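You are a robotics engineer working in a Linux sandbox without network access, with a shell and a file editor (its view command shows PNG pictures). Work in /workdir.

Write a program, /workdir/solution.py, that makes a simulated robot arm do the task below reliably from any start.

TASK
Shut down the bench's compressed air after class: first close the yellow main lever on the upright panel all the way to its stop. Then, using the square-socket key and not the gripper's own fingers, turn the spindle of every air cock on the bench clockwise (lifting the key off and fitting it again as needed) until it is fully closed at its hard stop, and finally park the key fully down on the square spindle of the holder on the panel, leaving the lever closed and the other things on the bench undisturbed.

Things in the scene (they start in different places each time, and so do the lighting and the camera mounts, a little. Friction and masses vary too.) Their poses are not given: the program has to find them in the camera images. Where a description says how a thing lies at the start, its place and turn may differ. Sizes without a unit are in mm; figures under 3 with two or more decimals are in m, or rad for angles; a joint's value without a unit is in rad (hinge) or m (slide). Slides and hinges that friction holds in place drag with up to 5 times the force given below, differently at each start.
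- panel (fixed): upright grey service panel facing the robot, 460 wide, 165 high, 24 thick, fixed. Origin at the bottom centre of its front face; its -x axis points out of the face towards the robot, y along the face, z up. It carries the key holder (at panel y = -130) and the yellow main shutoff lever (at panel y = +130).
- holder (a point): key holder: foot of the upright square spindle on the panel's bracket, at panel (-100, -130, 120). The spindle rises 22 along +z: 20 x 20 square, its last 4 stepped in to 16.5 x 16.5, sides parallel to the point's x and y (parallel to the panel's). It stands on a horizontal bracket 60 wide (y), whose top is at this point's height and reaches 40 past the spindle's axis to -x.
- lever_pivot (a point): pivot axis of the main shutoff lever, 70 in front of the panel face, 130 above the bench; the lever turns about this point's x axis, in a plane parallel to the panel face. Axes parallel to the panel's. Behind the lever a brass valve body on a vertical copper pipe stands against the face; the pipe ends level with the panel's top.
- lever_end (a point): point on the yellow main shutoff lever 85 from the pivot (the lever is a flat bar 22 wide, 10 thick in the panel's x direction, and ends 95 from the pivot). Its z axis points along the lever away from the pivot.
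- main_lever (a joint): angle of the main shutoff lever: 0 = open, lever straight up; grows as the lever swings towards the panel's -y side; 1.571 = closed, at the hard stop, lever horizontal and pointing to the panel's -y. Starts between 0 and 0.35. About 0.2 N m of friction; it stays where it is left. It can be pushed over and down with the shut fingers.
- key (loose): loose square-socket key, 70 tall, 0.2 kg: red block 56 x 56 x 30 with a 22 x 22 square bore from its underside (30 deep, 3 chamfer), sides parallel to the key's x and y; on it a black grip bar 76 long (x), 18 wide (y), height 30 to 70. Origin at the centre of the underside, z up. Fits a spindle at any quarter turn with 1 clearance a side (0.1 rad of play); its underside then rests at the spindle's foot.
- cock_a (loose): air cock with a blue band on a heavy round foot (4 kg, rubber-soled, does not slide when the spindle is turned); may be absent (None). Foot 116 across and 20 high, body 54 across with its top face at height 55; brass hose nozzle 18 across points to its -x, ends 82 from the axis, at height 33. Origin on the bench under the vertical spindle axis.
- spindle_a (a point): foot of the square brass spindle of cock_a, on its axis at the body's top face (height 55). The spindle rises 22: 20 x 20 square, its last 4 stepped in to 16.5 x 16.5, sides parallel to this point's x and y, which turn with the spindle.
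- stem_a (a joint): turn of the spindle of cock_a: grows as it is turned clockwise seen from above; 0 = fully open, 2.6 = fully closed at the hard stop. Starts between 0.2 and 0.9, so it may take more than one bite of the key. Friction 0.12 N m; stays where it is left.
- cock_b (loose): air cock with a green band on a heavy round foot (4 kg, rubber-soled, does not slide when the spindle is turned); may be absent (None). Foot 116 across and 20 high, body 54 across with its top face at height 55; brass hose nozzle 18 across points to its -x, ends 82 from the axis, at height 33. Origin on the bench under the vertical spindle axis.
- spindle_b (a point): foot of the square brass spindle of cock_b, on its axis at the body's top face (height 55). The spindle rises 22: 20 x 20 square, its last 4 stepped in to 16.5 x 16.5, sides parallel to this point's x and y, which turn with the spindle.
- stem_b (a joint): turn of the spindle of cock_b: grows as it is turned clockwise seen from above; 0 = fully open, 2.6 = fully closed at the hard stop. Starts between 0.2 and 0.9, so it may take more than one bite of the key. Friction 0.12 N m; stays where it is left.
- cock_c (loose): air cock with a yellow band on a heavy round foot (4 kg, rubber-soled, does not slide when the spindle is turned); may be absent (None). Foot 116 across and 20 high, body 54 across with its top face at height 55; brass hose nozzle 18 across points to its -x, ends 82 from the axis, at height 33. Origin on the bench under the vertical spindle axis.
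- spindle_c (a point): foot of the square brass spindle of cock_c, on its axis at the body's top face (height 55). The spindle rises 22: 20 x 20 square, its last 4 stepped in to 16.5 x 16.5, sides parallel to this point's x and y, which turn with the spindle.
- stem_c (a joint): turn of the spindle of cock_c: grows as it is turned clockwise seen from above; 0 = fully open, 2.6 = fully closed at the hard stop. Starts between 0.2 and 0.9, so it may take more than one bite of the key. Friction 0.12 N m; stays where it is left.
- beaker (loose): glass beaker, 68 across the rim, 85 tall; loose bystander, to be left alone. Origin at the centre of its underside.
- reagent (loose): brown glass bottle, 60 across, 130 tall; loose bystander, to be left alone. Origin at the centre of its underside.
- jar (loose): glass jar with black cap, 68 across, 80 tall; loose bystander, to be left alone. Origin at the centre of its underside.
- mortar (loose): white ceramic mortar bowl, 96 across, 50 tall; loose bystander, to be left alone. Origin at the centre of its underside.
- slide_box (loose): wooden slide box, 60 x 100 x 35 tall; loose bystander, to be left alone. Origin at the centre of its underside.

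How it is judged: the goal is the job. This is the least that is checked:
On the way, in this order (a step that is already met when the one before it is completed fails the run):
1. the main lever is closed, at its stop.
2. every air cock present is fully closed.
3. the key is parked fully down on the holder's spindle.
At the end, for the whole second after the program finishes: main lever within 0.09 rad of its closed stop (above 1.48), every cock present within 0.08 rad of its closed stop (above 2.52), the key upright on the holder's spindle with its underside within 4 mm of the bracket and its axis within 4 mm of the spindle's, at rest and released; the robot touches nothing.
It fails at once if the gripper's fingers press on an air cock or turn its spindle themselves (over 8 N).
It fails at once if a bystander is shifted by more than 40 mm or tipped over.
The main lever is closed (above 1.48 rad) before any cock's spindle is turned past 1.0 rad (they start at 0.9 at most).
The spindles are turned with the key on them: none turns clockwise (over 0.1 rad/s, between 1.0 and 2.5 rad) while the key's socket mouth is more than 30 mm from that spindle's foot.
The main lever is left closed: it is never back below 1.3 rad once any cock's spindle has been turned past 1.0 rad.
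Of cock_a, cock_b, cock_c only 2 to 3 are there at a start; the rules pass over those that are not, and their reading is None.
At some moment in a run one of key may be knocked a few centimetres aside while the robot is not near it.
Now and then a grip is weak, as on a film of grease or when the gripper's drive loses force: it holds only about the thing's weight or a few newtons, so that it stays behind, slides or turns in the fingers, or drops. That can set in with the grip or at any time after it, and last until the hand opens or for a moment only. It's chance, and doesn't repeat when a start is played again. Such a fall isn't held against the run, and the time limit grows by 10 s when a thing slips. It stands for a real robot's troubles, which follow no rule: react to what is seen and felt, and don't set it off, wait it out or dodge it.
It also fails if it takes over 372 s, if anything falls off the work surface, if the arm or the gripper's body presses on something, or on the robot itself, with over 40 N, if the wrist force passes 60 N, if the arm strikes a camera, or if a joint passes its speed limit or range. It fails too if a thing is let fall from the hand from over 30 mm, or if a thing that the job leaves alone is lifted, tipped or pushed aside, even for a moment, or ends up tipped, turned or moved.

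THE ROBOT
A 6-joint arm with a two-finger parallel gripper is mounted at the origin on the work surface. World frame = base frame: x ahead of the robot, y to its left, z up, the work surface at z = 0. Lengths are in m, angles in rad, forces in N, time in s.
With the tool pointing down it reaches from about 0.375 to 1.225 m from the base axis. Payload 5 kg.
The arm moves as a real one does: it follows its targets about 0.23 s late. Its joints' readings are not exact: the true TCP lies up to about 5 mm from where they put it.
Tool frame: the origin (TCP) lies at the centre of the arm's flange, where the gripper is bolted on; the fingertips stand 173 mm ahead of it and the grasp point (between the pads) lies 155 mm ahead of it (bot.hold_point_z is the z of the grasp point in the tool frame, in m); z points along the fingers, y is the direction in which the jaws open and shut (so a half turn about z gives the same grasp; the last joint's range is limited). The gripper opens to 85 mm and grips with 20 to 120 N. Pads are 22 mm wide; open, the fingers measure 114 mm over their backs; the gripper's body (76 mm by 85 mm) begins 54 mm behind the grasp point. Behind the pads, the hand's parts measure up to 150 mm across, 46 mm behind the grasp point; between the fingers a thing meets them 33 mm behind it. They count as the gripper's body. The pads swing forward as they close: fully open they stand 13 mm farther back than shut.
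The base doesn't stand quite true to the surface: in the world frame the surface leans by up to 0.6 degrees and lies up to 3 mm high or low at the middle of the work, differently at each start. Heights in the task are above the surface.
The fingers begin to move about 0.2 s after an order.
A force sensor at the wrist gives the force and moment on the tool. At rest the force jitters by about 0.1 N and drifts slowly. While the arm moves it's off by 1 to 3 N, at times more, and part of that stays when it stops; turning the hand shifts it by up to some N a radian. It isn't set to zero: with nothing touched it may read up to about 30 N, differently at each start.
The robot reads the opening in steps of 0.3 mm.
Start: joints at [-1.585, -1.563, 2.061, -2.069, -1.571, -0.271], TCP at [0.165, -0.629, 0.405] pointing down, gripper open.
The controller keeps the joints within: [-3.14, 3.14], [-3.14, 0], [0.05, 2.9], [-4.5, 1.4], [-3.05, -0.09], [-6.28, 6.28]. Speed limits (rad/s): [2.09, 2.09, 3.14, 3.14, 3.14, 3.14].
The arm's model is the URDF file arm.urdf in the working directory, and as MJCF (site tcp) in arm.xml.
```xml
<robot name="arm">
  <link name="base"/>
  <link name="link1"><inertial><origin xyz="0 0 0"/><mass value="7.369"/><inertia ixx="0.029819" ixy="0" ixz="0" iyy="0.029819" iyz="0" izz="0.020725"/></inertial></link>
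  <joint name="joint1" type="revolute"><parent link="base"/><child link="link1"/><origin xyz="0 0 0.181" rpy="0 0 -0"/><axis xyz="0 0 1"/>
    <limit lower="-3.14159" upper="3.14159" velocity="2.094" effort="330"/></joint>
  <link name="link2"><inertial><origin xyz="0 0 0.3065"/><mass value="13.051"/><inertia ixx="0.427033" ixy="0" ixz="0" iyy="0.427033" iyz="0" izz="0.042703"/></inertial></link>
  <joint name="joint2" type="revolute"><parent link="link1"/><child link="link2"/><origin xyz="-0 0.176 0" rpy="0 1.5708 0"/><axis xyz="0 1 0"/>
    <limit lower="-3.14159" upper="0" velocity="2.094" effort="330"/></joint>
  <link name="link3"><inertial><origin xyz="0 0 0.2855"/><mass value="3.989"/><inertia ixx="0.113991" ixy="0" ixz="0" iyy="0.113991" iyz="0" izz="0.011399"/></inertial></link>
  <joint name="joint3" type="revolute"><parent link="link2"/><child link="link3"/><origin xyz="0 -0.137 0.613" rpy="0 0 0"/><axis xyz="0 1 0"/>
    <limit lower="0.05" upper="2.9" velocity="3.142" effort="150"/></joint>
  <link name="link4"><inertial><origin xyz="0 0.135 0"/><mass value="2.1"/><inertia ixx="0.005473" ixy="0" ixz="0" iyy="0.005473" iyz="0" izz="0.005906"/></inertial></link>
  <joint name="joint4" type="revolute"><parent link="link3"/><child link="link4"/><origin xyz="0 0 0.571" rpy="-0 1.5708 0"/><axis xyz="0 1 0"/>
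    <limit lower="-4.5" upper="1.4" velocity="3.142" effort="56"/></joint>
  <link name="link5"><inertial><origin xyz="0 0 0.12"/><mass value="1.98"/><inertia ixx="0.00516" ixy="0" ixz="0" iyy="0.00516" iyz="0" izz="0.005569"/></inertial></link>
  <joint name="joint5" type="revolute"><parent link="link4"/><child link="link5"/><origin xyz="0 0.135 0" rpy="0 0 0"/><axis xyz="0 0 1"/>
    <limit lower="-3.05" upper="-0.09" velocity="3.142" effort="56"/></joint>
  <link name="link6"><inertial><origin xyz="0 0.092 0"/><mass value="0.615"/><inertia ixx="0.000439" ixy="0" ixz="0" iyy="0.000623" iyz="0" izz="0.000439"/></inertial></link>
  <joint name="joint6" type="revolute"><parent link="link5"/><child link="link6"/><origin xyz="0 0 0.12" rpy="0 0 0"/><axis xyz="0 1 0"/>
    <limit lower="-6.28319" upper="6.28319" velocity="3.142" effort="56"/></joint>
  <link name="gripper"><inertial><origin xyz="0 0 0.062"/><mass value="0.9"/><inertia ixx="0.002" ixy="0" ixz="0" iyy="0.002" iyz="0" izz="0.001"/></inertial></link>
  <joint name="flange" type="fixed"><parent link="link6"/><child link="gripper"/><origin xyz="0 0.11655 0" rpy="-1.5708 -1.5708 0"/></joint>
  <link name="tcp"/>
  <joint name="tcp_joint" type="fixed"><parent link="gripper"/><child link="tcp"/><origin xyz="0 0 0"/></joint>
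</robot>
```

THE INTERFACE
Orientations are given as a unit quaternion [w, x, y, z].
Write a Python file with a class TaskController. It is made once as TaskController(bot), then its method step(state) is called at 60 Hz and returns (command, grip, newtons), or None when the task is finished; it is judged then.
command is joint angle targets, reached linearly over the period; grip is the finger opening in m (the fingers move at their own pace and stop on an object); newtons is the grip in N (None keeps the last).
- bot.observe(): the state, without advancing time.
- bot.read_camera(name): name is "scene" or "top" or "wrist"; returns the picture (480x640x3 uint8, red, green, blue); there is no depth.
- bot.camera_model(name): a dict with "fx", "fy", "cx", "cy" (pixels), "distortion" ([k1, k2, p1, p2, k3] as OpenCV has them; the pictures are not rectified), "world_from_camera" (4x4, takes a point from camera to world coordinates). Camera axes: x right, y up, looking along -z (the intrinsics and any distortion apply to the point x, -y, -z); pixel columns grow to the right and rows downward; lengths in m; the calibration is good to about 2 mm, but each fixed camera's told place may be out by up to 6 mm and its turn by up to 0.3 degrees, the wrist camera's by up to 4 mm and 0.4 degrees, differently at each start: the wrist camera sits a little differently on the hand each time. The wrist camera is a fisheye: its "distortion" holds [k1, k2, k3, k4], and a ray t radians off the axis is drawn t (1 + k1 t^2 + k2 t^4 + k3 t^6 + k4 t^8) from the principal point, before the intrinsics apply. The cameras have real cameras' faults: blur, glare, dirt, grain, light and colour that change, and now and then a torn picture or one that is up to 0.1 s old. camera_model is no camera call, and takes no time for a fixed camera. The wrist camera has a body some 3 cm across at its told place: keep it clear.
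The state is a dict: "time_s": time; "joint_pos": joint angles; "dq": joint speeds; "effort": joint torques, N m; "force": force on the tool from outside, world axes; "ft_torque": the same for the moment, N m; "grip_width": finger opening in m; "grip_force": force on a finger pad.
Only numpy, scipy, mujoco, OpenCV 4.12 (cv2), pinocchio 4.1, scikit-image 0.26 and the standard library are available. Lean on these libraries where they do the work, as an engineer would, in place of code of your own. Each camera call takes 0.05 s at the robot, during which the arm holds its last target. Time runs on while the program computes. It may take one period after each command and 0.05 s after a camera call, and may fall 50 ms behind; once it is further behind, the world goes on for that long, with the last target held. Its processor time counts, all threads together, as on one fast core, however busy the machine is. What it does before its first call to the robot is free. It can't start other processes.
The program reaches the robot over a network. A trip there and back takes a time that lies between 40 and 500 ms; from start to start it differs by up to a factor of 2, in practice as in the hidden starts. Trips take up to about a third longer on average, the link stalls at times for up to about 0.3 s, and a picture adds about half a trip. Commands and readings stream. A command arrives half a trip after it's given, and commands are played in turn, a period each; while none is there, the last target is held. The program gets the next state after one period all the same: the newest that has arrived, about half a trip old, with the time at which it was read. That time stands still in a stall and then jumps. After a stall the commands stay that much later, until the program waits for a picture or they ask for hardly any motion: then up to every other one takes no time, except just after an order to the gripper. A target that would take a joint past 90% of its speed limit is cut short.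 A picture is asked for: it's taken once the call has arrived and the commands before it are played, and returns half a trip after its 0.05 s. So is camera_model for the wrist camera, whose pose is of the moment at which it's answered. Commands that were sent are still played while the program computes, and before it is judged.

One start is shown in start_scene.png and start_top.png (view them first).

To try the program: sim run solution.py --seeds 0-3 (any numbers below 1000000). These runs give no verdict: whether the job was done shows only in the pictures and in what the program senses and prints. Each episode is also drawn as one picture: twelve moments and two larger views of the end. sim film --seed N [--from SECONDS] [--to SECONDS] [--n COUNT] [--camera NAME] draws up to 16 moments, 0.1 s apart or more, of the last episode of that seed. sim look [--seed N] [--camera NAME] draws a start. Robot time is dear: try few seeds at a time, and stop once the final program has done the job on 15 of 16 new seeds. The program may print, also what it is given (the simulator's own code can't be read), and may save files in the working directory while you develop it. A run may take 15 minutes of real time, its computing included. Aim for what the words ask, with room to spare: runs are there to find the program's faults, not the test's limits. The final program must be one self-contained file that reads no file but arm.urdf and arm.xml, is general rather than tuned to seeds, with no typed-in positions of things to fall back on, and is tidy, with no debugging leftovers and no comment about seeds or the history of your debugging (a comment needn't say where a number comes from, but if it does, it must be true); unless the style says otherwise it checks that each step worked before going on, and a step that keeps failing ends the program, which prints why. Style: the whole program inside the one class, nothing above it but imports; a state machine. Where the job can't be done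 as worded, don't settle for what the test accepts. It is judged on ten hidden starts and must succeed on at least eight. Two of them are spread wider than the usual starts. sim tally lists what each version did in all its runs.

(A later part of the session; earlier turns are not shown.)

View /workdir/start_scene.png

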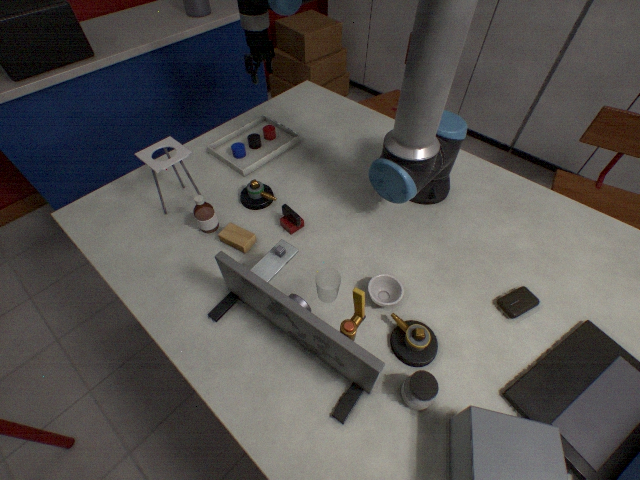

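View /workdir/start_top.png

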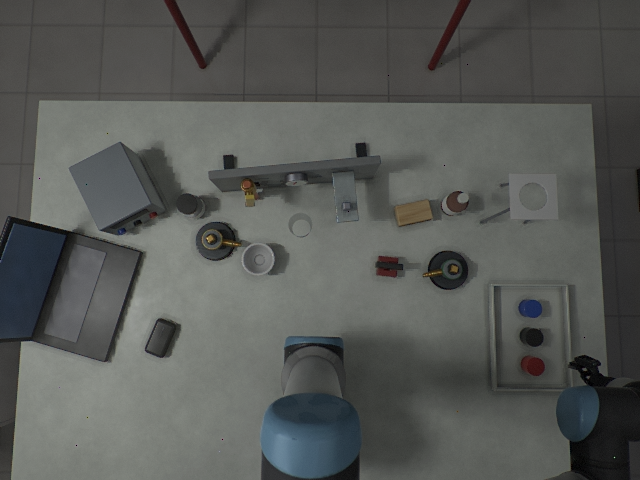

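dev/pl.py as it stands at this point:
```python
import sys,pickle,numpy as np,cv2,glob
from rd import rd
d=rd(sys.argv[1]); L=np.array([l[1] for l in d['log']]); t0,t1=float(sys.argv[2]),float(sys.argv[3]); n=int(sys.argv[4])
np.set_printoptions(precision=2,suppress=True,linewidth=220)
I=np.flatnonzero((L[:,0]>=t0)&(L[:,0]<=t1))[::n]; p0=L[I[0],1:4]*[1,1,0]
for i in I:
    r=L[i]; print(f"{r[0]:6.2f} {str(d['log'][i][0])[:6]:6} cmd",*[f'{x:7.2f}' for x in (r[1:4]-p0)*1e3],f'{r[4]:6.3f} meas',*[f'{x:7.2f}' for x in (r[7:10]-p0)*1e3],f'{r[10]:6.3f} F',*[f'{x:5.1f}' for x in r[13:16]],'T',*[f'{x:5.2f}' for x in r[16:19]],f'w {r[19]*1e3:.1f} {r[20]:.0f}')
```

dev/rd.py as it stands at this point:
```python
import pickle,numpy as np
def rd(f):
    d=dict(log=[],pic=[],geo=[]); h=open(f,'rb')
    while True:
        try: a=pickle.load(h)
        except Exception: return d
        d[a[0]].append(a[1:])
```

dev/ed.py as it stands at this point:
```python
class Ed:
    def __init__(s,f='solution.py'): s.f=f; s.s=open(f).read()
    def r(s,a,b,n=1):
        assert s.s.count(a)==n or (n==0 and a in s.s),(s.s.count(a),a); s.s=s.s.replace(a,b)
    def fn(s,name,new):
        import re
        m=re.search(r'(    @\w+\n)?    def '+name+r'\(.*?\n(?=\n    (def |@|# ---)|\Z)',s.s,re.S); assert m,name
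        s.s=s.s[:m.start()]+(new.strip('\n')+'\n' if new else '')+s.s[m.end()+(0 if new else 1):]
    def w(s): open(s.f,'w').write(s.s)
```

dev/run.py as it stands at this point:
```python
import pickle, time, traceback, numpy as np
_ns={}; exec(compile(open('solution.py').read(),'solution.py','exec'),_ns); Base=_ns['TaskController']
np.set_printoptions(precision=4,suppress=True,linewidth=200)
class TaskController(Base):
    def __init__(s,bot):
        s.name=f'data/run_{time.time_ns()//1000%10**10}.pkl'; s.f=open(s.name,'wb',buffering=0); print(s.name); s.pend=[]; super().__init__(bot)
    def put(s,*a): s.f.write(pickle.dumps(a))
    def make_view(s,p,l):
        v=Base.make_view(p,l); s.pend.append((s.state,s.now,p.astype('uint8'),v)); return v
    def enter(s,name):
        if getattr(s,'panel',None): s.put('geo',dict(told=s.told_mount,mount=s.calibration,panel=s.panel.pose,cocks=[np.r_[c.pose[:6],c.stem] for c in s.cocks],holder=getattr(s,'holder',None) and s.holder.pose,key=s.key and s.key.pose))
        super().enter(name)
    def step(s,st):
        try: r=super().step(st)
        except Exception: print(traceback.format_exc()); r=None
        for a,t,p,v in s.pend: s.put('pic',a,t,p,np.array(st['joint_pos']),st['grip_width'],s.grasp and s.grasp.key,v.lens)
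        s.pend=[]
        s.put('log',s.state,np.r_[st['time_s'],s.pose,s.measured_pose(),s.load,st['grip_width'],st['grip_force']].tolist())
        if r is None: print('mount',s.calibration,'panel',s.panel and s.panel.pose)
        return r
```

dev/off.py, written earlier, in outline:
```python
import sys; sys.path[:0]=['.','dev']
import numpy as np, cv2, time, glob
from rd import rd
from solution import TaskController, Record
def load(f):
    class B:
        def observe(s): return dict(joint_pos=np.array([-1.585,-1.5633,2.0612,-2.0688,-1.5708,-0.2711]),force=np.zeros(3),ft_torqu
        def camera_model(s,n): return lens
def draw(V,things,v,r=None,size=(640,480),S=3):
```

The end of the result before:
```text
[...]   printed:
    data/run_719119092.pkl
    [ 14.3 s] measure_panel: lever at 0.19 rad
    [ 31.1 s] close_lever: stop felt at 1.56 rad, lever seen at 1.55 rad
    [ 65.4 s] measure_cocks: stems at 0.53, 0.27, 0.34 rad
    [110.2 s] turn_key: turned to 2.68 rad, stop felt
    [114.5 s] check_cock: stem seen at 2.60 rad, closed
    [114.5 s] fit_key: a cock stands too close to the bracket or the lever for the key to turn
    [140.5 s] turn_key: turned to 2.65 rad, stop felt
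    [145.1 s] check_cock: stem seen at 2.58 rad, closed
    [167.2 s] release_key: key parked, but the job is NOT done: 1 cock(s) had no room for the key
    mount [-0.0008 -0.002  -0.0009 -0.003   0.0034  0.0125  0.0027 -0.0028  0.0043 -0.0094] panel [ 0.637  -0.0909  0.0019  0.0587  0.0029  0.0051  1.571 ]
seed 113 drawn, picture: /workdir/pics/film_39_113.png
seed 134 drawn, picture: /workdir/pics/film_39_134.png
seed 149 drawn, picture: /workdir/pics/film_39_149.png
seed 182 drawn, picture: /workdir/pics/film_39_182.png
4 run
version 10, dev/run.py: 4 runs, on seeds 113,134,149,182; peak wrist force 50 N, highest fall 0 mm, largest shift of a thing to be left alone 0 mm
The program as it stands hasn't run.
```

```bash
cd /workdir && python dev/pl.py data/run_719143028.pkl 146 158 40; echo; python dev/pl.py data/run_718719730.pkl 114 125 40; echo; python dev/pl.py data/run_718917350.pkl 82 118 90; cat > dev/st.py <<'E'
import sys,itertools,numpy as np
from rd import rd
for f in sys.argv[1:]:
    d=rd(f); print(f)
    for k,g in itertools.groupby(d['log'],key=lambda l:l[0]):
        L=np.array([l[1] for l in g]); print(f'{k} {L[-1,0]-L[0,0]:.0f}s {np.linalg.norm(L[:,13:16],axis=1).max():.0f}N',end=' | ')
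    print()
E
python dev/st.py data/run_718917350.pkl data/run_718719730.pkl data/run_719143028.pkl
```

View /workdir/pics/film_39_134.png

```text
146.01 slide_ cmd    0.00    0.00    6.53  2.094 meas   -0.85   -0.32    6.42  2.094 F   0.0  -0.1   0.1 T -0.00  0.00  0.00 w 15.6 98
146.68 slide_ cmd    1.73    1.00    6.53  2.094 meas    0.54    0.49    6.42  2.094 F   0.1  -0.2   0.1 T  0.00  0.00  0.01 w 15.6 98
147.35 slide_ cmd    3.46    2.00    6.53  2.094 meas    2.28    1.54    6.39  2.094 F  -0.1   0.1   0.2 T -0.00 -0.00 -0.00 w 15.6 98
148.01 slide_ cmd    5.20    3.00    6.53  2.094 meas    3.98    2.53    6.39  2.094 F  -0.1   0.0   0.1 T -0.01  0.00  0.00 w 15.6 98
148.68 slide_ cmd    6.93    4.00    6.53  2.094 meas    5.73    3.51    6.41  2.094 F  -0.0   0.1   0.4 T -0.01 -0.00  0.00 w 15.6 98
149.35 slide_ cmd    8.66    5.00    6.53  2.094 meas    7.49    4.51    6.41  2.094 F  -0.1   0.4   0.2 T -0.01 -0.00  0.00 w 15.6 98
150.02 slide_ cmd   10.39    6.00    6.53  2.094 meas    9.22    5.54    6.40  2.094 F  -0.1   0.1   0.1 T -0.00 -0.00 -0.00 w 15.6 98
150.67 slide_ cmd   12.12    7.00    6.53  2.094 meas   10.82    6.49    6.38  2.094 F  -1.6  -0.3   1.0 T -0.20  0.47 -0.02 w 15.6 98
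151.35 slide_ cmd   13.86    8.00    6.53  2.094 meas   11.80    7.00    6.31  2.094 F -17.6  -6.1  11.4 T -2.12  5.53 -0.24 w 15.6 100
152.02 slide_ cmd   14.92    8.61    6.53  2.094 meas   12.63    7.54    6.17  2.093 F -31.3 -11.6  19.2 T -3.96  9.82 -0.45 w 15.6 101
152.68 slide_ cmd    9.74    5.62    6.53  2.094 meas   12.95    7.58    6.27  2.093 F -39.2 -12.4  27.4 T -4.29 12.29 -0.51 w 15.6 102
153.34 slide_ cmd   -0.74   -0.42    8.17  2.094 meas    3.83    2.39    6.42  2.094 F  -0.2  -0.0   0.1 T -0.01  0.01  0.00 w 15.6 98
154.01 slide_ cmd   -0.74   -0.42   77.24  2.094 meas   -0.86   -0.29   26.17  2.094 F  -0.4   0.1  -0.6 T  0.00  0.01 -0.01 w 15.6 98
154.68 slide_ cmd   -0.74   -0.42  165.02  2.094 meas   -0.52   -0.64  114.77  2.094 F  -0.2  -0.1  -0.3 T -0.01  0.00  0.00 w 15.6 98
155.34 slide_ cmd   39.11   -4.40  180.00  2.094 meas   -0.21   -0.42  176.93  2.094 F  -0.6   0.6   0.4 T  0.00  0.05 -0.00 w 15.6 98
156.02 slide_ cmd  123.88  -12.86  180.00  2.094 meas   91.61  -10.05  180.36  2.094 F   1.2   0.3  -0.0 T -0.01 -0.07 -0.00 w 15.6 98
156.68 slide_ cmd  123.88  -12.86  180.00  2.094 meas  123.56  -12.77  179.79  2.094 F  -0.2   0.5  -0.0 T  0.00 -0.01 -0.00 w 15.6 98
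157.64 slide_ cmd  122.99    8.82  180.00  2.581 meas  123.64   -9.67  179.85  2.165 F  -0.1  -0.1  -0.5 T -0.03  0.01  0.00 w 15.6 98

114.01 slide_ cmd    0.00    0.00   35.83 -3.840 meas   -0.09    0.06   50.84 -3.840 F  -0.1   0.0  -0.3 T  0.00 -0.00 -0.00 w 15.9 98
114.67 slide_ cmd    0.00    0.00   15.49 -3.840 meas   -0.11    0.04   25.70 -3.840 F   0.1  -0.2   0.0 T  0.00  0.00  0.00 w 15.9 98
115.34 slide_ cmd    0.00    0.00    8.01 -3.840 meas   -0.12    0.11   10.45 -3.840 F   0.2   0.0  -0.0 T  0.00 -0.00  0.00 w 15.9 98
116.00 slide_ cmd    0.06    0.08    8.01 -3.840 meas   -0.14    0.08    7.93 -3.840 F  -0.1   0.1   0.0 T -0.00 -0.00  0.00 w 15.9 98
116.67 slide_ cmd    1.35    1.61    8.01 -3.840 meas    0.50    0.87    7.89 -3.840 F   0.0   0.0   0.2 T -0.00  0.01 -0.00 w 15.9 98
117.34 slide_ cmd    2.64    3.14    8.01 -3.840 meas    1.82    2.38    7.90 -3.840 F   0.3   0.3   0.2 T -0.00  0.01 -0.01 w 15.9 98
118.00 slide_ cmd    3.92    4.67    8.01 -3.840 meas    3.08    3.90    7.90 -3.840 F   0.3   0.2   0.1 T -0.00  0.01 -0.01 w 15.9 98
118.67 slide_ cmd    5.21    6.20    8.01 -3.840 meas    4.37    5.43    7.91 -3.840 F  -0.2   0.2   0.0 T -0.00 -0.00 -0.00 w 15.9 98
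119.33 slide_ cmd    6.49    7.74    8.01 -3.840 meas    5.63    6.95    7.89 -3.840 F  -0.1   0.2   0.3 T -0.00  0.00 -0.00 w 15.9 98
120.01 slide_ cmd    7.78    9.27    8.01 -3.840 meas    6.94    8.51    7.90 -3.840 F  -0.0   0.7   0.3 T -0.01  0.00 -0.02 w 15.9 98
120.66 slide_ cmd    9.06   10.80    8.01 -3.840 meas    8.22    9.98    7.92 -3.840 F  -0.0   0.2  -0.1 T -0.01 -0.00 -0.01 w 15.9 98
121.33 slide_ cmd   10.35   12.33    8.01 -3.840 meas    9.03   10.79    8.01 -3.840 F -13.8  -8.7   9.9 T -2.89  4.20 -0.16 w 15.9 99
122.01 slide_ cmd   11.20   13.35    8.01 -3.840 meas    9.76   11.42    8.14 -3.841 F -28.9 -18.4  22.5 T -5.99  8.96 -0.33 w 15.9 102
122.67 slide_ cmd   11.63   13.86    8.01 -3.840 meas   10.11   11.81    8.09 -3.841 F -30.3 -23.5  19.2 T -7.62  9.49 -0.45 w 15.9 101
123.33 slide_ cmd    6.37    7.59    8.01 -3.840 meas   10.04   11.69    8.09 -3.841 F -29.5 -22.9  18.5 T -7.43  9.23 -0.44 w 15.9 101
123.99 slide_ cmd    0.00    0.00   13.38 -3.840 meas    1.61    2.16    7.89 -3.840 F   0.1   0.1   0.2 T -0.03  0.01 -0.01 w 15.9 98
124.67 slide_ cmd    0.00    0.00   91.52 -3.840 meas   -0.03    0.03   41.89 -3.840 F   0.5   0.8  -0.0 T -0.00  0.01 -0.01 w 15.9 98

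 82.01 slide_ cmd    0.00    0.00   27.99 -3.491 meas   -0.22    0.12   49.01 -3.491 F   0.2  -0.0  -0.2 T -0.00 -0.00  0.00 w 16.2 98
 83.51 slide_ cmd    0.00    0.00    3.28 -3.491 meas   -0.17    0.11    6.24 -3.491 F   0.1   0.3   0.3 T  0.00 -0.00  0.00 w 16.2 98
 85.01 slide_ cmd    0.86    2.35    3.28 -3.491 meas    0.24    1.32    3.13 -3.491 F  -0.2  -0.1  -0.2 T -0.00  0.00  0.00 w 16.2 98
 86.51 slide_ cmd    2.39    6.58    3.28 -3.491 meas    1.78    5.48    3.13 -3.491 F   0.1  -0.3  -0.1 T -0.01  0.00 -0.00 w 16.2 98
 88.01 slide_ cmd    3.93   10.81    3.28 -3.491 meas    3.36    9.72    3.15 -3.491 F  -0.0  -0.0  -0.1 T -0.00  0.00 -0.00 w 16.2 98
 89.51 slide_ cmd    5.47   15.04    3.28 -3.491 meas    4.71   12.90    3.38 -3.491 F -10.0 -13.3   6.7 T -4.25  3.05 -0.13 w 16.2 99
 91.01 slide_ cmd    6.31   17.34    3.28 -3.491 meas    5.82   14.63    3.71 -3.492 F -17.2 -27.9  11.7 T -9.05  5.37 -0.34 w 16.2 100
 92.51 slide_ cmd    7.12   19.56    3.28 -3.491 meas    6.71   16.65    3.74 -3.492 F -14.4 -29.7   8.6 T -9.57  4.50 -0.43 w 16.2 100
 94.01 slide_ cmd    8.09   22.23    3.28 -3.491 meas    7.76   19.39    3.72 -3.492 F -11.0 -27.1   5.7 T -8.80  3.52 -0.43 w 16.2 99
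 95.51 slide_ cmd    9.04   24.82    3.28 -3.491 meas    8.75   22.20    3.67 -3.492 F  -9.4 -25.2   4.7 T -8.22  2.99 -0.42 w 16.2 99
 97.00 slide_ cmd    9.99   27.44    3.28 -3.491 meas    9.64   24.46    3.75 -3.492 F -13.0 -29.5   7.9 T -9.60  4.15 -0.45 w 16.2 100
 98.51 slide_ cmd   10.93   30.03    3.28 -3.491 meas   10.62   27.28    3.70 -3.492 F -10.6 -27.3   6.1 T -8.73  3.36 -0.44 w 16.2 99
100.01 slide_ cmd   11.80   32.41    3.28 -3.491 meas   11.51   29.48    3.79 -3.492 F -13.6 -30.5   9.2 T -9.76  4.24 -0.46 w 16.2 100
101.51 slide_ cmd   12.68   34.85    3.28 -3.491 meas   12.42   32.23    3.66 -3.492 F  -9.8 -26.1   6.0 T -8.46  3.09 -0.43 w 16.2 99
103.01 slide_ cmd   13.56   37.26    3.28 -3.491 meas   13.26   34.39    3.73 -3.492 F -12.1 -28.5   8.0 T -9.24  3.73 -0.45 w 16.2 100
104.51 slide_ cmd   14.39   39.53    3.28 -3.491 meas   14.12   36.56    3.82 -3.492 F -13.9 -31.1  10.1 T -10.02  4.40 -0.47 w 16.2 100
106.01 slide_ cmd   15.21   41.80    3.28 -3.491 meas   15.06   39.32    3.70 -3.492 F  -9.3 -26.1   6.4 T -8.37  3.00 -0.44 w 16.2 100
107.51 slide_ cmd   16.04   44.08    3.28 -3.491 meas   15.85   41.44    3.71 -3.492 F -10.4 -26.8   6.9 T -8.65  3.17 -0.44 w 16.2 99
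108.88 slide_ cmd   16.85   46.30    3.28 -3.491 meas   16.60   43.50    3.72 -3.492 F -10.0 -26.9   7.0 T -8.62  3.13 -0.45 w 16.2 100
110.51 slide_ cmd   17.65   48.49    3.28 -3.491 meas   17.45   45.72    3.75 -3.492 F -11.1 -28.1   8.0 T -9.04  3.45 -0.45 w 16.2 100
112.01 slide_ cmd   18.42   50.61    3.28 -3.491 meas   18.24   47.83    3.76 -3.492 F -11.3 -28.1   8.6 T -9.09  3.49 -0.45 w 16.2 100
113.51 slide_ cmd   19.17   52.68    3.28 -3.491 meas   19.01   49.89    3.76 -3.492 F -11.0 -28.0   8.5 T -9.05  3.42 -0.46 w 16.2 100
115.01 slide_ cmd   15.51   42.62    3.28 -3.491 meas   18.51   49.52    3.48 -3.491 F   1.0  -9.0  -0.8 T -2.94 -0.28 -0.24 w 16.2 98
116.51 slide_ cmd    1.77    4.87    3.28 -3.491 meas    5.40   15.41    3.14 -3.491 F   0.3   0.5   0.0 T -0.00  0.00  0.00 w 16.2 99
data/run_718917350.pkl
survey 3s 0N | measure_panel 12s 4N | close_lever 15s 18N | measure_cocks 22s 4N | find_key 5s 5N | grasp_key 11s 10N | lift_key 4s 6N | slide_cock 52s 43N | fit_key 15s 4N | turn_key 6s 8N | lift_key 4s 5N | check_cock 1s 3N | fit_key 16s 9N | turn_key 7s 5N | lift_key 3s 3N | check_cock 1s 2N | fit_key 15s 3N | turn_key 10s 7N | lift_key 3s 3N | check_cock 1s 4N | fit_key 20s 4N | release_key 2s 8N | None 0s 2N | 
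data/run_718719730.pkl
survey 3s 0N | measure_panel 12s 6N | close_lever 18s 25N | measure_cocks 24s 6N | find_key 5s 6N | grasp_key 11s 6N | lift_key 2s 6N | fit_key 16s 6N | turn_key 9s 5N | lift_key 3s 5N | check_cock 1s 5N | slide_cock 27s 49N | fit_key 20s 6N | turn_key 4s 2N | lift_key 4s 2N | check_cock 1s 2N | fit_key 21s 6N | turn_key 8s 4N | lift_key 4s 4N | check_cock 2s 4N | fit_key 19s 5N | release_key 2s 7N | None 0s 2N | 
data/run_719143028.pkl
survey 3s 0N | measure_panel 12s 5N | close_lever 20s 36N | measure_cocks 36s 5N | find_key 7s 5N | grasp_key 19s 21N | lift_key 3s 12N | set_down 14s 11N | let_go 3s 4N | find_key 4s 5N | grasp_key 13s 23N | lift_key 3s 6N | slide_cock 55s 51N | fit_key 16s 5N | turn_key 9s 7N | lift_key 3s 5N | check_cock 1s 5N | fit_key 17s 4N | turn_key 8s 5N | lift_key 3s 4N | check_cock 1s 5N | fit_key 20s 5N | release_key 2s 7N | None 0s 2N |
```

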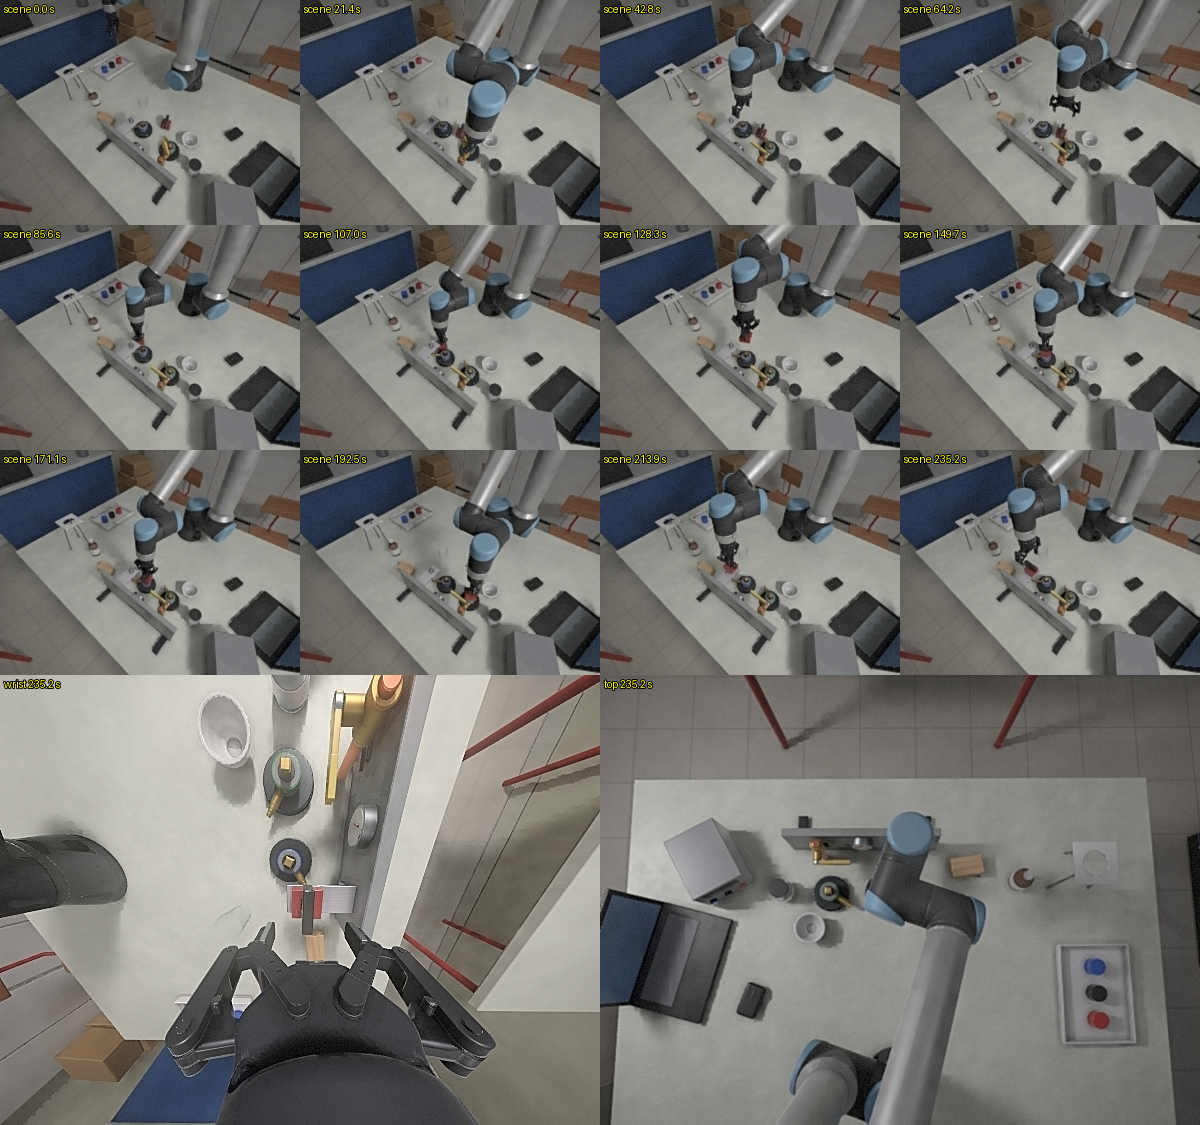

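```bash
cd /workdir && cat > dev/e26.py <<'E'
from ed import Ed
e=Ed()
e.r("""                self.command(self.pose + self.DT * np.r_[slide.direction * np.interp(force, (22, 36), (0.003, 0.001)), 0, 0, 0])
""","""                ahead = np.interp(force, (15, 25, 42), (0.003, 0.002, 0.0005)) * slide.direction[:2]
                # The key bears down on the cock as it gives; rising takes weight off the foot instead.
                rise = 6e-5 * (self.load[2] + force / 5) * (force > 5 and self.pose[2] < slide.start[2] + 0.005)
                self.command(self.pose + self.DT * np.r_[ahead, rise, 0, 0, 0])
""")
e.w()
E
python dev/e26.py; sim run dev/run.py --seeds 149,182,126,145 2>&1 | cut -c1-220; sim tally | tail -2
```

```text
seed 149: ran (337.64 s, 11.22 s of it while the program computed)
  peaks (forces smoothed over 0.04 s; joint_speed as a share of its limit): {'wrist_N': 35.49, 'joint_speed': 0.62}
  printed:
    data/run_1093829848.pkl
    [ 14.8 s] measure_panel: lever at 0.08 rad
    [ 35.2 s] close_lever: stop felt at 1.64 rad, lever seen at 1.57 rad
    [ 71.0 s] measure_cocks: stems at 0.32, 0.57, 0.84 rad
    [ 99.8 s] lift_key: weak grip: taking the key afresh
    [123.1 s] lift_key: awkward grasp: standing the key on a free spot first
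    [167.2 s] lift_key: weak grip: taking the key afresh
    [226.1 s] slide_cock: no room for the key to turn: slid the cock 22 mm
    [249.7 s] turn_key: turned to 2.67 rad, stop felt
    [254.9 s] check_cock: stem seen at 2.59 rad, closed
    [278.9 s] turn_key: turned to 2.68 rad, stop felt
    [283.4 s] check_cock: stem seen at 2.61 rad, closed
    [308.2 s] turn_key: turned to 2.68 rad, stop felt
    [312.6 s] check_cock: stem seen at 2.62 rad, closed
    [336.2 s] release_key: done: lever closed, 3 cocks closed, key parked
    mount [-0.0002  0.0011  0.0001  0.0012 -0.0029  0.0102 -0.0005 -0.0003  0.0019 -0.0092] panel [ 0.6871 -0.085   0.0012 -0.0638  0.0086  0.0019  1.571 ]
seed 182: ran (218.85 s, 7.23 s of it while the program computed)
  peaks (forces smoothed over 0.04 s; joint_speed as a share of its limit): {'wrist_N': 32.1, 'joint_speed': 0.58}
  printed:
    data/run_1093831693.pkl
    [ 14.6 s] measure_panel: lever at -0.00 rad
    [ 32.7 s] close_lever: stop felt at 1.59 rad, lever seen at 1.54 rad
    [ 57.2 s] measure_cocks: stems at 0.86, 0.34 rad
    [101.6 s] turn_key: turned to 2.67 rad, stop felt
    [105.8 s] check_cock: stem seen at 2.62 rad, closed
    [142.6 s] slide_cock: no room for the key to turn: slid the cock 23 mm
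    [162.2 s] turn_key: turned to 1.82 rad
    [167.1 s] check_cock: stem seen at 1.77 rad
    [192.1 s] turn_key: turned to 2.69 rad, stop felt
    [196.9 s] check_cock: stem seen at 2.62 rad, closed
    [217.4 s] release_key: done: lever closed, 2 cocks closed, key parked
    mount [-0.003   0.0018  0.0004 -0.0033 -0.0004  0.0122  0.0015 -0.0015  0.0017 -0.0064] panel [ 0.7123  0.0067  0.002   0.0016 -0.0034 -0.0038  1.571 ]
seed 126: ran (68.92 s, 7.58 s of it while the program computed)
  peaks (forces smoothed over 0.04 s; joint_speed as a share of its limit): {'wrist_N': 18.29, 'joint_speed': 0.59}
  printed:
    data/run_1093972803.pkl
    [ 14.9 s] measure_panel: lever at 0.14 rad
    [ 32.3 s] close_lever: stop felt at 1.58 rad, lever seen at 1.53 rad
    [ 55.5 s] measure_cocks: stems at 0.85, 0.53 rad
    [ 66.7 s] grasp_key: giving up: no room for the hand at the key
    mount [ 0.0008  0.0022  0.0007 -0.0055  0.0014  0.0094  0.0037 -0.0018  0.0032 -0.0073] panel [ 0.6581  0.0605 -0.0012  0.0962 -0.0056 -0.0004  1.571 ]
seed 145: ran (264.82 s, 9.97 s of it while the program computed)
  peaks (forces smoothed over 0.04 s; joint_speed as a share of its limit): {'wrist_N': 23.13, 'joint_speed': 0.59}
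  printed:
    data/run_1094239516.pkl
    [ 14.6 s] measure_panel: lever at 0.29 rad
    [ 36.8 s] close_lever: stop felt at 1.69 rad, lever seen at 1.57 rad
    [ 68.9 s] measure_cocks: stems at 0.78, 0.79, 0.79 rad
    [114.2 s] turn_key: turned to 2.65 rad, stop felt
    [118.6 s] check_cock: stem seen at 2.60 rad, closed
    [161.4 s] slide_cock: no room for the key to turn: slid the cock 43 mm
    [182.5 s] turn_key: turned to 2.44 rad
    [187.3 s] check_cock: stem seen at 2.38 rad
    [208.9 s] turn_key: turned to 2.71 rad, stop felt
    [213.4 s] check_cock: stem seen at 2.63 rad, closed
    [237.8 s] turn_key: turned to 2.71 rad, stop felt
    [242.3 s] check_cock: stem seen at 2.63 rad, closed
    [263.4 s] release_key: done: lever closed, 3 cocks closed, key parked
    mount [-0.0017  0.0018  0.0024  0.0017 -0.0026  0.0083  0.0047 -0.0021  0.0022 -0.0075] panel [ 0.594  -0.0826  0.0038 -0.093  -0.0021  0.0008  1.571 ]
seed 126 drawn, picture: /workdir/pics/film_43_126.png
seed 145 drawn, picture: /workdir/pics/film_43_145.png
seed 149 drawn, picture: /workdir/pics/film_43_149.png
seed 182 drawn, picture: /workdir/pics/film_43_182.png
4 run
version 10, dev/run.py: 8 runs, on seeds 113,126,134,145,149,182; peak wrist force 50 N, highest fall 0 mm, largest shift of a thing to be left alone 0 mm
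The program as it stands hasn't run.
```

```bash
cd /workdir && python dev/pl.py data/run_1093829848.pkl 93.5 100 20; echo;  python dev/pl.py data/run_1093829848.pkl 159 167 20; echo; python dev/pl.py data/run_9998939051.pkl 70 78 25; python dev/st.py data/run_1093829848.pkl; cat > dev/b9.py <<'E'
from off import *
f='1093972803'
V=load(f'data/run_{f}.pkl'); d=rd(f'data/run_{f}.pkl'); g=V.geo
V.top_view=V.views[0]; V.wrist_views=[v for v in V.views if v.lens is V.wrist_lens]
V.panel=V.thing(V.panel_shape,g['panel'],[0]*7); V.holder=V.thing(V.panel_shape,g['holder'],[0]*7); V.cocks=[Record(pose=c) for c in g['cocks']]; V.map_obstacles()
key=g['key'].copy(); key[4:6]=0; V.bystanders=V.spot_bystanders(key[:3]); V.map_obstacles(); Ti=np.linalg.inv(V.pose_matrix(g['panel']))
print(V.pose_of(Ti@V.pose_matrix(key),0),[V.apply(Ti,b[0][0]) for b in V.bystanders],[V.apply(Ti,c.pose[:3]) for c in V.cocks]); R=[]
for c,h,w in V.grasps():
  for side in (0,np.pi):
    for tw in (0,.25,-.25,.5,-.5,.75,-.75):
        hand=V.pose_matrix(key)@V.frame(rotvec=(0,0,side))@h; hand[:3,:3]=V.frame(rotvec=(0,0,tw))[:3,:3]@hand[:3,:3]
        op=.031+.035*abs(tw) if w<.03 else .085; run=.035*hand[:3,2]
        m=[V.hand_room(hand,op,run),V.hand_room(V.frame(run)@hand,op,np.array([0,0,.2])),V.hand_room(hand,w,np.array([0,0,.012]))]
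        gr=Record(key=np.linalg.inv(h),width=w,plain=False); K=V.frame((0,0,.012))@hand@gr.key
        R.append((min(m),np.round(m,4),round(np.arccos(hand[2,2]),2),h[0,3].round(3),w,round(side),tw,V.room(K,gr,0),V.way_up(K,gr,.0015) if min(m)>-.002 else 0))
for r in sorted(R,key=lambda r:-r[0])[:10]: print(r[1:])
E
python dev/b9.py
```

```text
 93.50 grasp_ cmd    0.00    0.00   71.09  0.157 meas    0.01    0.00   78.31  0.157 F   0.2   0.2   0.3 T  0.00  0.00 -0.01 w 85.0 0
 93.83 grasp_ cmd    0.22    0.04   69.55  0.157 meas   -0.00   -0.03   72.25  0.157 F   0.1  -0.1  -0.2 T -0.00 -0.00 -0.00 w 85.0 0
 94.17 grasp_ cmd    1.74    0.28   63.81  0.157 meas    0.18    0.06   69.87  0.157 F   0.1   0.1   0.2 T -0.00  0.00 -0.00 w 85.0 0
 94.50 grasp_ cmd    4.09    0.65   54.93  0.157 meas    1.41    0.23   65.17  0.157 F   0.2   0.2  -0.1 T  0.01 -0.00 -0.02 w 85.0 0
 94.83 grasp_ cmd    6.55    1.04   45.64  0.157 meas    3.56    0.53   57.20  0.157 F   0.2   0.5  -0.2 T  0.00 -0.00 -0.01 w 85.0 0
 95.16 grasp_ cmd    8.40    1.33   38.67  0.157 meas    5.96    0.95   47.92  0.157 F   0.4   0.1   0.0 T -0.00 -0.00  0.00 w 85.0 0
 95.49 grasp_ cmd    8.95    1.42   36.59  0.157 meas    7.98    1.25   40.34  0.157 F   0.1   0.3  -0.1 T -0.00 -0.00 -0.00 w 85.0 0
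 95.83 grasp_ cmd    8.95    1.42   36.59  0.157 meas    8.83    1.42   36.91  0.157 F  -0.1   0.2   0.1 T  0.00  0.01 -0.01 w 85.0 0
 96.16 grasp_ cmd    8.95    1.42   36.59  0.157 meas    8.95    1.41   36.63  0.157 F   0.0   0.1   0.3 T  0.00  0.01 -0.01 w 85.0 0
 96.49 grasp_ cmd    8.95    1.42   36.59  0.157 meas    8.93    1.40   36.58  0.157 F  -0.0   0.1  -0.0 T -0.00 -0.00  0.00 w 85.0 0
 96.83 grasp_ cmd    8.95    1.42   36.59  0.157 meas    9.87    1.22   37.41  0.157 F  -0.1   0.5  12.7 T  0.53 -0.72  0.03 w 74.0 115
 97.16 lift_k cmd    8.95    1.42   39.09  0.157 meas    9.89    1.22   37.41  0.157 F   0.0   0.4  12.7 T  0.53 -0.73  0.03 w 74.0 115
 97.49 lift_k cmd    8.95    1.42   45.69  0.157 meas    8.87    1.41   38.17  0.157 F   0.1   0.1  -1.2 T  0.00  0.07 -0.00 w 74.0 117
 97.83 lift_k cmd    8.95    1.42   48.19  0.157 meas    8.81    1.47   44.31  0.157 F  -0.2   0.2  -2.2 T -0.01  0.13 -0.01 w 73.8 116
 98.16 lift_k cmd    8.95    1.42   47.76  0.157 meas    8.77    1.44   47.45  0.157 F   0.1   0.0  -2.4 T -0.02  0.13  0.00 w 73.8 116
 98.50 lift_k cmd    8.95    1.42   46.10  0.157 meas    8.80    1.44   47.79  0.157 F  -0.1   0.1  -2.4 T -0.02  0.13 -0.00 w 73.8 116
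 98.83 lift_k cmd    8.95    1.42   44.43  0.157 meas    8.76    1.49   46.29  0.157 F  -0.2  -0.0  -2.3 T -0.02  0.13  0.00 w 73.8 116
 99.16 lift_k cmd    8.95    1.42   42.82  0.157 meas    8.79    1.46   44.70  0.157 F  -0.1   0.2  -2.2 T -0.02  0.13 -0.00 w 73.8 116
 99.49 lift_k cmd    8.95    1.42   41.61  0.157 meas    8.78    1.48   43.06  0.157 F  -0.1   0.2  -2.0 T -0.02  0.13 -0.01 w 73.8 116
 99.83 let_go cmd    8.95    1.42   40.90  0.157 meas    9.22    1.39   42.13  0.157 F  -1.8   0.5   6.3 T  0.40  0.07  0.07 w 73.8 118

159.01 lift_k cmd    0.00    0.00    0.76  2.743 meas    0.06   -0.03    1.23  2.743 F   0.4   0.3   0.6 T  0.07 -0.02  0.01 w 17.7 6
159.34 lift_k cmd    0.00    0.00    0.42  2.743 meas    0.02   -0.04    0.85  2.743 F   0.5   0.3   0.5 T  0.06 -0.02  0.01 w 17.7 6
159.68 lift_k cmd    0.00    0.00    0.09  2.743 meas    0.03    0.00    0.51  2.743 F   0.3   0.5   0.6 T  0.06 -0.02  0.01 w 17.7 6
160.02 lift_k cmd    0.00    0.00   -0.24  2.743 meas    0.02   -0.00    0.16  2.743 F   0.2   0.5   0.5 T  0.06 -0.02  0.01 w 17.7 6
160.34 lift_k cmd    0.00    0.00   -0.58  2.743 meas    0.05   -0.03   -0.13  2.743 F   0.2   0.3   0.6 T  0.06 -0.02  0.01 w 17.7 6
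160.68 lift_k cmd    0.00    0.00   -0.91  2.743 meas    0.03   -0.04   -0.47  2.743 F   0.1   0.3   0.7 T  0.06 -0.02  0.01 w 17.7 6
161.00 lift_k cmd    0.00    0.00   -1.24  2.743 meas    0.01   -0.03   -0.82  2.743 F   0.2   0.4   0.6 T  0.06 -0.03  0.01 w 17.7 6
161.34 lift_k cmd    0.00    0.00   -1.58  2.743 meas    0.04    0.00   -1.15  2.743 F   0.3   0.3   0.5 T  0.06 -0.03  0.01 w 17.7 6
161.67 lift_k cmd    0.00    0.00   -1.91  2.743 meas    0.04   -0.04   -1.45  2.743 F   0.3   0.3   0.6 T  0.07 -0.02  0.00 w 17.7 6
162.01 lift_k cmd    0.00    0.00   -2.24  2.743 meas    0.03   -0.01   -1.80  2.743 F   0.2   0.3   0.5 T  0.06 -0.03  0.00 w 17.7 6
162.34 lift_k cmd    0.00    0.00   -2.58  2.743 meas    0.02   -0.01   -2.14  2.743 F   0.1   0.3   0.5 T  0.07 -0.02  0.00 w 17.7 6
162.68 lift_k cmd    0.00    0.00   -2.91  2.743 meas    0.03   -0.04   -2.47  2.743 F   0.2   0.3   0.5 T  0.06 -0.03  0.01 w 17.7 6
163.02 lift_k cmd    0.00    0.00   -3.24  2.743 meas    0.02   -0.00   -2.83  2.743 F   0.2   0.3   0.6 T  0.07 -0.03  0.01 w 17.7 6
163.34 lift_k cmd    0.00    0.00   -3.58  2.743 meas    0.05   -0.05   -3.13  2.743 F   0.2   0.3   0.7 T  0.07 -0.03  0.00 w 17.7 6
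163.67 lift_k cmd    0.00    0.00   -3.91  2.743 meas    0.01   -0.01   -3.47  2.743 F  -0.0   0.2   0.8 T  0.06 -0.03  0.00 w 17.7 6
164.00 lift_k cmd    0.00    0.00   -4.24  2.743 meas    0.05   -0.04   -3.78  2.743 F   0.1   0.0   0.9 T  0.07 -0.03 -0.00 w 17.7 6
164.33 lift_k cmd    0.00    0.00   -4.58  2.743 meas    0.05   -0.03   -4.13  2.743 F  -0.1   0.4   0.9 T  0.06 -0.04  0.00 w 17.7 6
164.68 lift_k cmd    0.00    0.00   -4.91  2.743 meas    0.03   -0.02   -4.49  2.743 F   0.0   0.5   0.8 T  0.06 -0.04 -0.00 w 17.7 6
165.02 lift_k cmd    0.00    0.00   -5.24  2.743 meas    0.04   -0.04   -4.81  2.743 F   0.2   0.3   0.7 T  0.07 -0.03  0.01 w 17.7 6
165.34 lift_k cmd    0.00    0.00   -5.58  2.743 meas    0.02    0.01   -5.16  2.743 F  -0.0   0.3   1.0 T  0.06 -0.04  0.00 w 17.7 6
165.68 lift_k cmd    0.00    0.00   -5.91  2.743 meas    0.02    0.00   -5.50  2.743 F   0.1   0.3   0.9 T  0.06 -0.04  0.01 w 17.7 6
166.01 lift_k cmd    0.00    0.00   -6.24  2.743 meas   -0.00   -0.01   -5.84  2.743 F   0.1   0.3   0.9 T  0.07 -0.04  0.01 w 17.7 6
166.34 lift_k cmd    0.00    0.00   -6.58  2.743 meas    0.04   -0.03   -6.14  2.743 F  -0.1   0.3   0.7 T  0.07 -0.03  0.00 w 17.7 6
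166.68 lift_k cmd    0.00    0.00   -6.91  2.743 meas    0.05   -0.03   -6.47  2.743 F  -0.1   0.3   0.8 T  0.07 -0.04 -0.00 w 18.0 6
167.00 lift_k cmd    0.00    0.00   -7.24  2.743 meas    0.04   -0.03   -6.80  2.743 F   0.1   0.3   0.7 T  0.07 -0.03  0.00 w 18.0 6

 70.00 grasp_ cmd    0.00    0.00   53.37 -3.123 meas   -0.01    0.01   53.40 -3.123 F   0.1   0.2  -0.1 T  0.01 -0.00  0.00 w 31.0 0
 70.42 grasp_ cmd    0.00    0.00   53.37 -3.123 meas    0.02   -0.02   53.39 -3.123 F  -0.2   0.0  -0.0 T -0.00 -0.00 -0.00 w 31.0 0
 70.83 grasp_ cmd    0.00    0.00   53.37 -3.123 meas    0.32   -0.22   53.68 -3.123 F  -0.2   0.2   6.0 T  0.26  0.06  0.01 w 15.9 99
 71.56 lift_k cmd    0.37    0.01    7.82 -3.123 meas    0.53   -0.11    1.52 -3.123 F   0.3  -0.3   1.4 T -0.05 -0.13 -0.01 w 17.7 20
 71.98 lift_k cmd    0.37    0.01   12.53 -3.123 meas    0.30    0.04    7.77 -3.123 F  -0.2  -0.3  -1.2 T -0.03  0.01 -0.00 w 17.7 16
 72.39 lift_k cmd    0.37    0.01   13.36 -3.123 meas    0.27    0.10   12.26 -3.123 F  -0.1  -0.2  -1.7 T -0.03  0.00 -0.00 w 17.4 19
 73.18 lift_k cmd    0.22    0.04    0.34 -3.123 meas    0.14    0.09    0.43 -3.123 F  -0.1  -0.1  -1.5 T -0.03 -0.01  0.00 w 17.4 19
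 73.59 lift_k cmd    0.22    0.04   -0.08 -3.123 meas    0.22    0.04    0.32 -3.123 F  -0.8   0.2   1.6 T  0.13  0.16 -0.00 w 17.4 20
 74.02 lift_k cmd    0.22    0.04   -0.49 -3.123 meas    0.31    0.01   -0.02 -3.123 F  -0.3   0.8   1.9 T  0.25  0.02 -0.00 w 17.4 20
 74.38 lift_k cmd    0.22    0.04   -0.91 -3.123 meas    0.30    0.03   -0.41 -3.123 F  -0.4   0.6   2.1 T  0.26  0.02 -0.00 w 17.4 20
 74.84 lift_k cmd    0.22    0.04   -1.33 -3.123 meas    0.32    0.03   -0.76 -3.123 F  -0.5   0.7   2.2 T  0.25  0.02 -0.01 w 17.4 21
 75.25 lift_k cmd    0.22    0.04   -1.74 -3.123 meas    0.31    0.01   -1.25 -3.123 F  -0.5   0.9   2.1 T  0.26  0.02 -0.01 w 17.4 20
 75.67 lift_k cmd    0.22    0.04   -2.16 -3.123 meas    0.28    0.03   -1.71 -3.123 F  -0.3   0.8   2.0 T  0.24  0.01 -0.00 w 17.4 20
 76.10 lift_k cmd    0.22    0.04   -2.58 -3.123 meas    0.30    0.00   -2.11 -3.123 F  -0.4   0.8   2.1 T  0.24  0.02 -0.01 w 17.4 20
 76.51 lift_k cmd    0.22    0.04   -2.99 -3.123 meas    0.31    0.03   -2.52 -3.123 F  -0.5   0.9   2.1 T  0.25  0.02 -0.01 w 17.4 20
 76.92 lift_k cmd    0.22    0.04   -3.41 -3.123 meas    0.31    0.03   -2.92 -3.123 F  -0.6   0.8   1.9 T  0.25  0.02 -0.01 w 17.4 20
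 77.34 lift_k cmd    0.22    0.04   -3.83 -3.123 meas    0.27    0.01   -3.37 -3.123 F  -0.6   0.9   2.1 T  0.25  0.02 -0.00 w 17.4 20
 77.76 lift_k cmd    0.22    0.04   -4.24 -3.123 meas    0.31    0.01   -3.77 -3.123 F  -0.6   0.8   2.0 T  0.26  0.02 -0.01 w 17.4 20
data/run_1093829848.pkl
survey 3s 0N | measure_panel 12s 5N | close_lever 20s 36N | measure_cocks 36s 5N | find_key 7s 5N | grasp_key 19s 15N | lift_key 3s 13N | let_go 3s 20N | find_key 1s 1N | grasp_key 16s 15N | lift_key 3s 12N | set_down 14s 11N | let_go 3s 3N | find_key 4s 5N | grasp_key 12s 10N | lift_key 11s 1N | let_go 3s 2N | find_key 4s 5N | grasp_key 12s 10N | lift_key 3s 6N | slide_cock 37s 33N | fit_key 14s 5N | turn_key 9s 7N | lift_key 4s 5N | check_cock 1s 5N | fit_key 15s 5N | turn_key 9s 7N | lift_key 3s 4N | check_cock 1s 5N | fit_key 16s 5N | turn_key 8s 7N | lift_key 3s 4N | check_cock 1s 4N | fit_key 21s 4N | release_key 2s 7N | None 0s 2N | 
[-0.1226 -0.0744 -0.0021  0.7563  0.0044 -0.0036] [array([-0.0744,  0.2506,  0.0254]), array([-0.0326, -0.3471,  0.0178]), array([-0.1174, -0.4146,  0.0658]), array([0.0191, 0.3138, 0.0424]), array([-0.0707, -0.0241,  0.0429])] [array([-0.2325, -0.0363,  0.0016]), array([-0.168 , -0.3048,  0.0014])]
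(array([0.0086, 0.0058, 0.0055]), np.float64(1.05), np.float64(-0.019), 0.018, 0, -0.25, np.float64(-0.005519903866551323), None)
(array([0.0067, 0.0095, 0.0049]), np.float64(0.52), np.float64(-0.022), 0.018, 0, -0.75, np.float64(0.0022325838388230074), None)
(array([0.0071, 0.0021, 0.0071]), np.float64(1.31), np.float64(-0.018), 0.018, 0, 0, np.float64(-0.007327269044977894), None)
(array([0.0006, 0.0061, 0.0016]), np.float64(0.0), np.float64(0.0), 0.018, 0, 0.75, np.float64(-0.003161483269882623), None)
(array([0.0006, 0.0061, 0.0016]), np.float64(0.0), np.float64(0.0), 0.018, 3, 0.75, np.float64(-0.003161483269882616), None)
(array([0.0004, 0.0081, 0.0025]), np.float64(0.79), np.float64(-0.021), 0.018, 0, -0.5, np.float64(-0.0018202004869045108), None)
(array([-0.0006,  0.0009, -0.0006]), np.float64(0.79), np.float64(0.0), 0.076, 3, 0.75, np.float64(0.001228403545492071), None)
(array([-0.0007,  0.009 , -0.0007]), np.float64(0.79), np.float64(-0.008), 0.018, 0, -0.75, np.float64(-0.0007689639612366919), None)
(array([-0.0014,  0.0056, -0.0014]), np.float64(0.0), np.float64(0.0), 0.018, 0, 0.75, np.float64(-0.003161483269882623), None)
(array([-0.0014,  0.0056, -0.0014]), np.float64(0.0), np.float64(0.0), 0.018, 3, 0.75, np.float64(-0.003161483269882616), None)
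```

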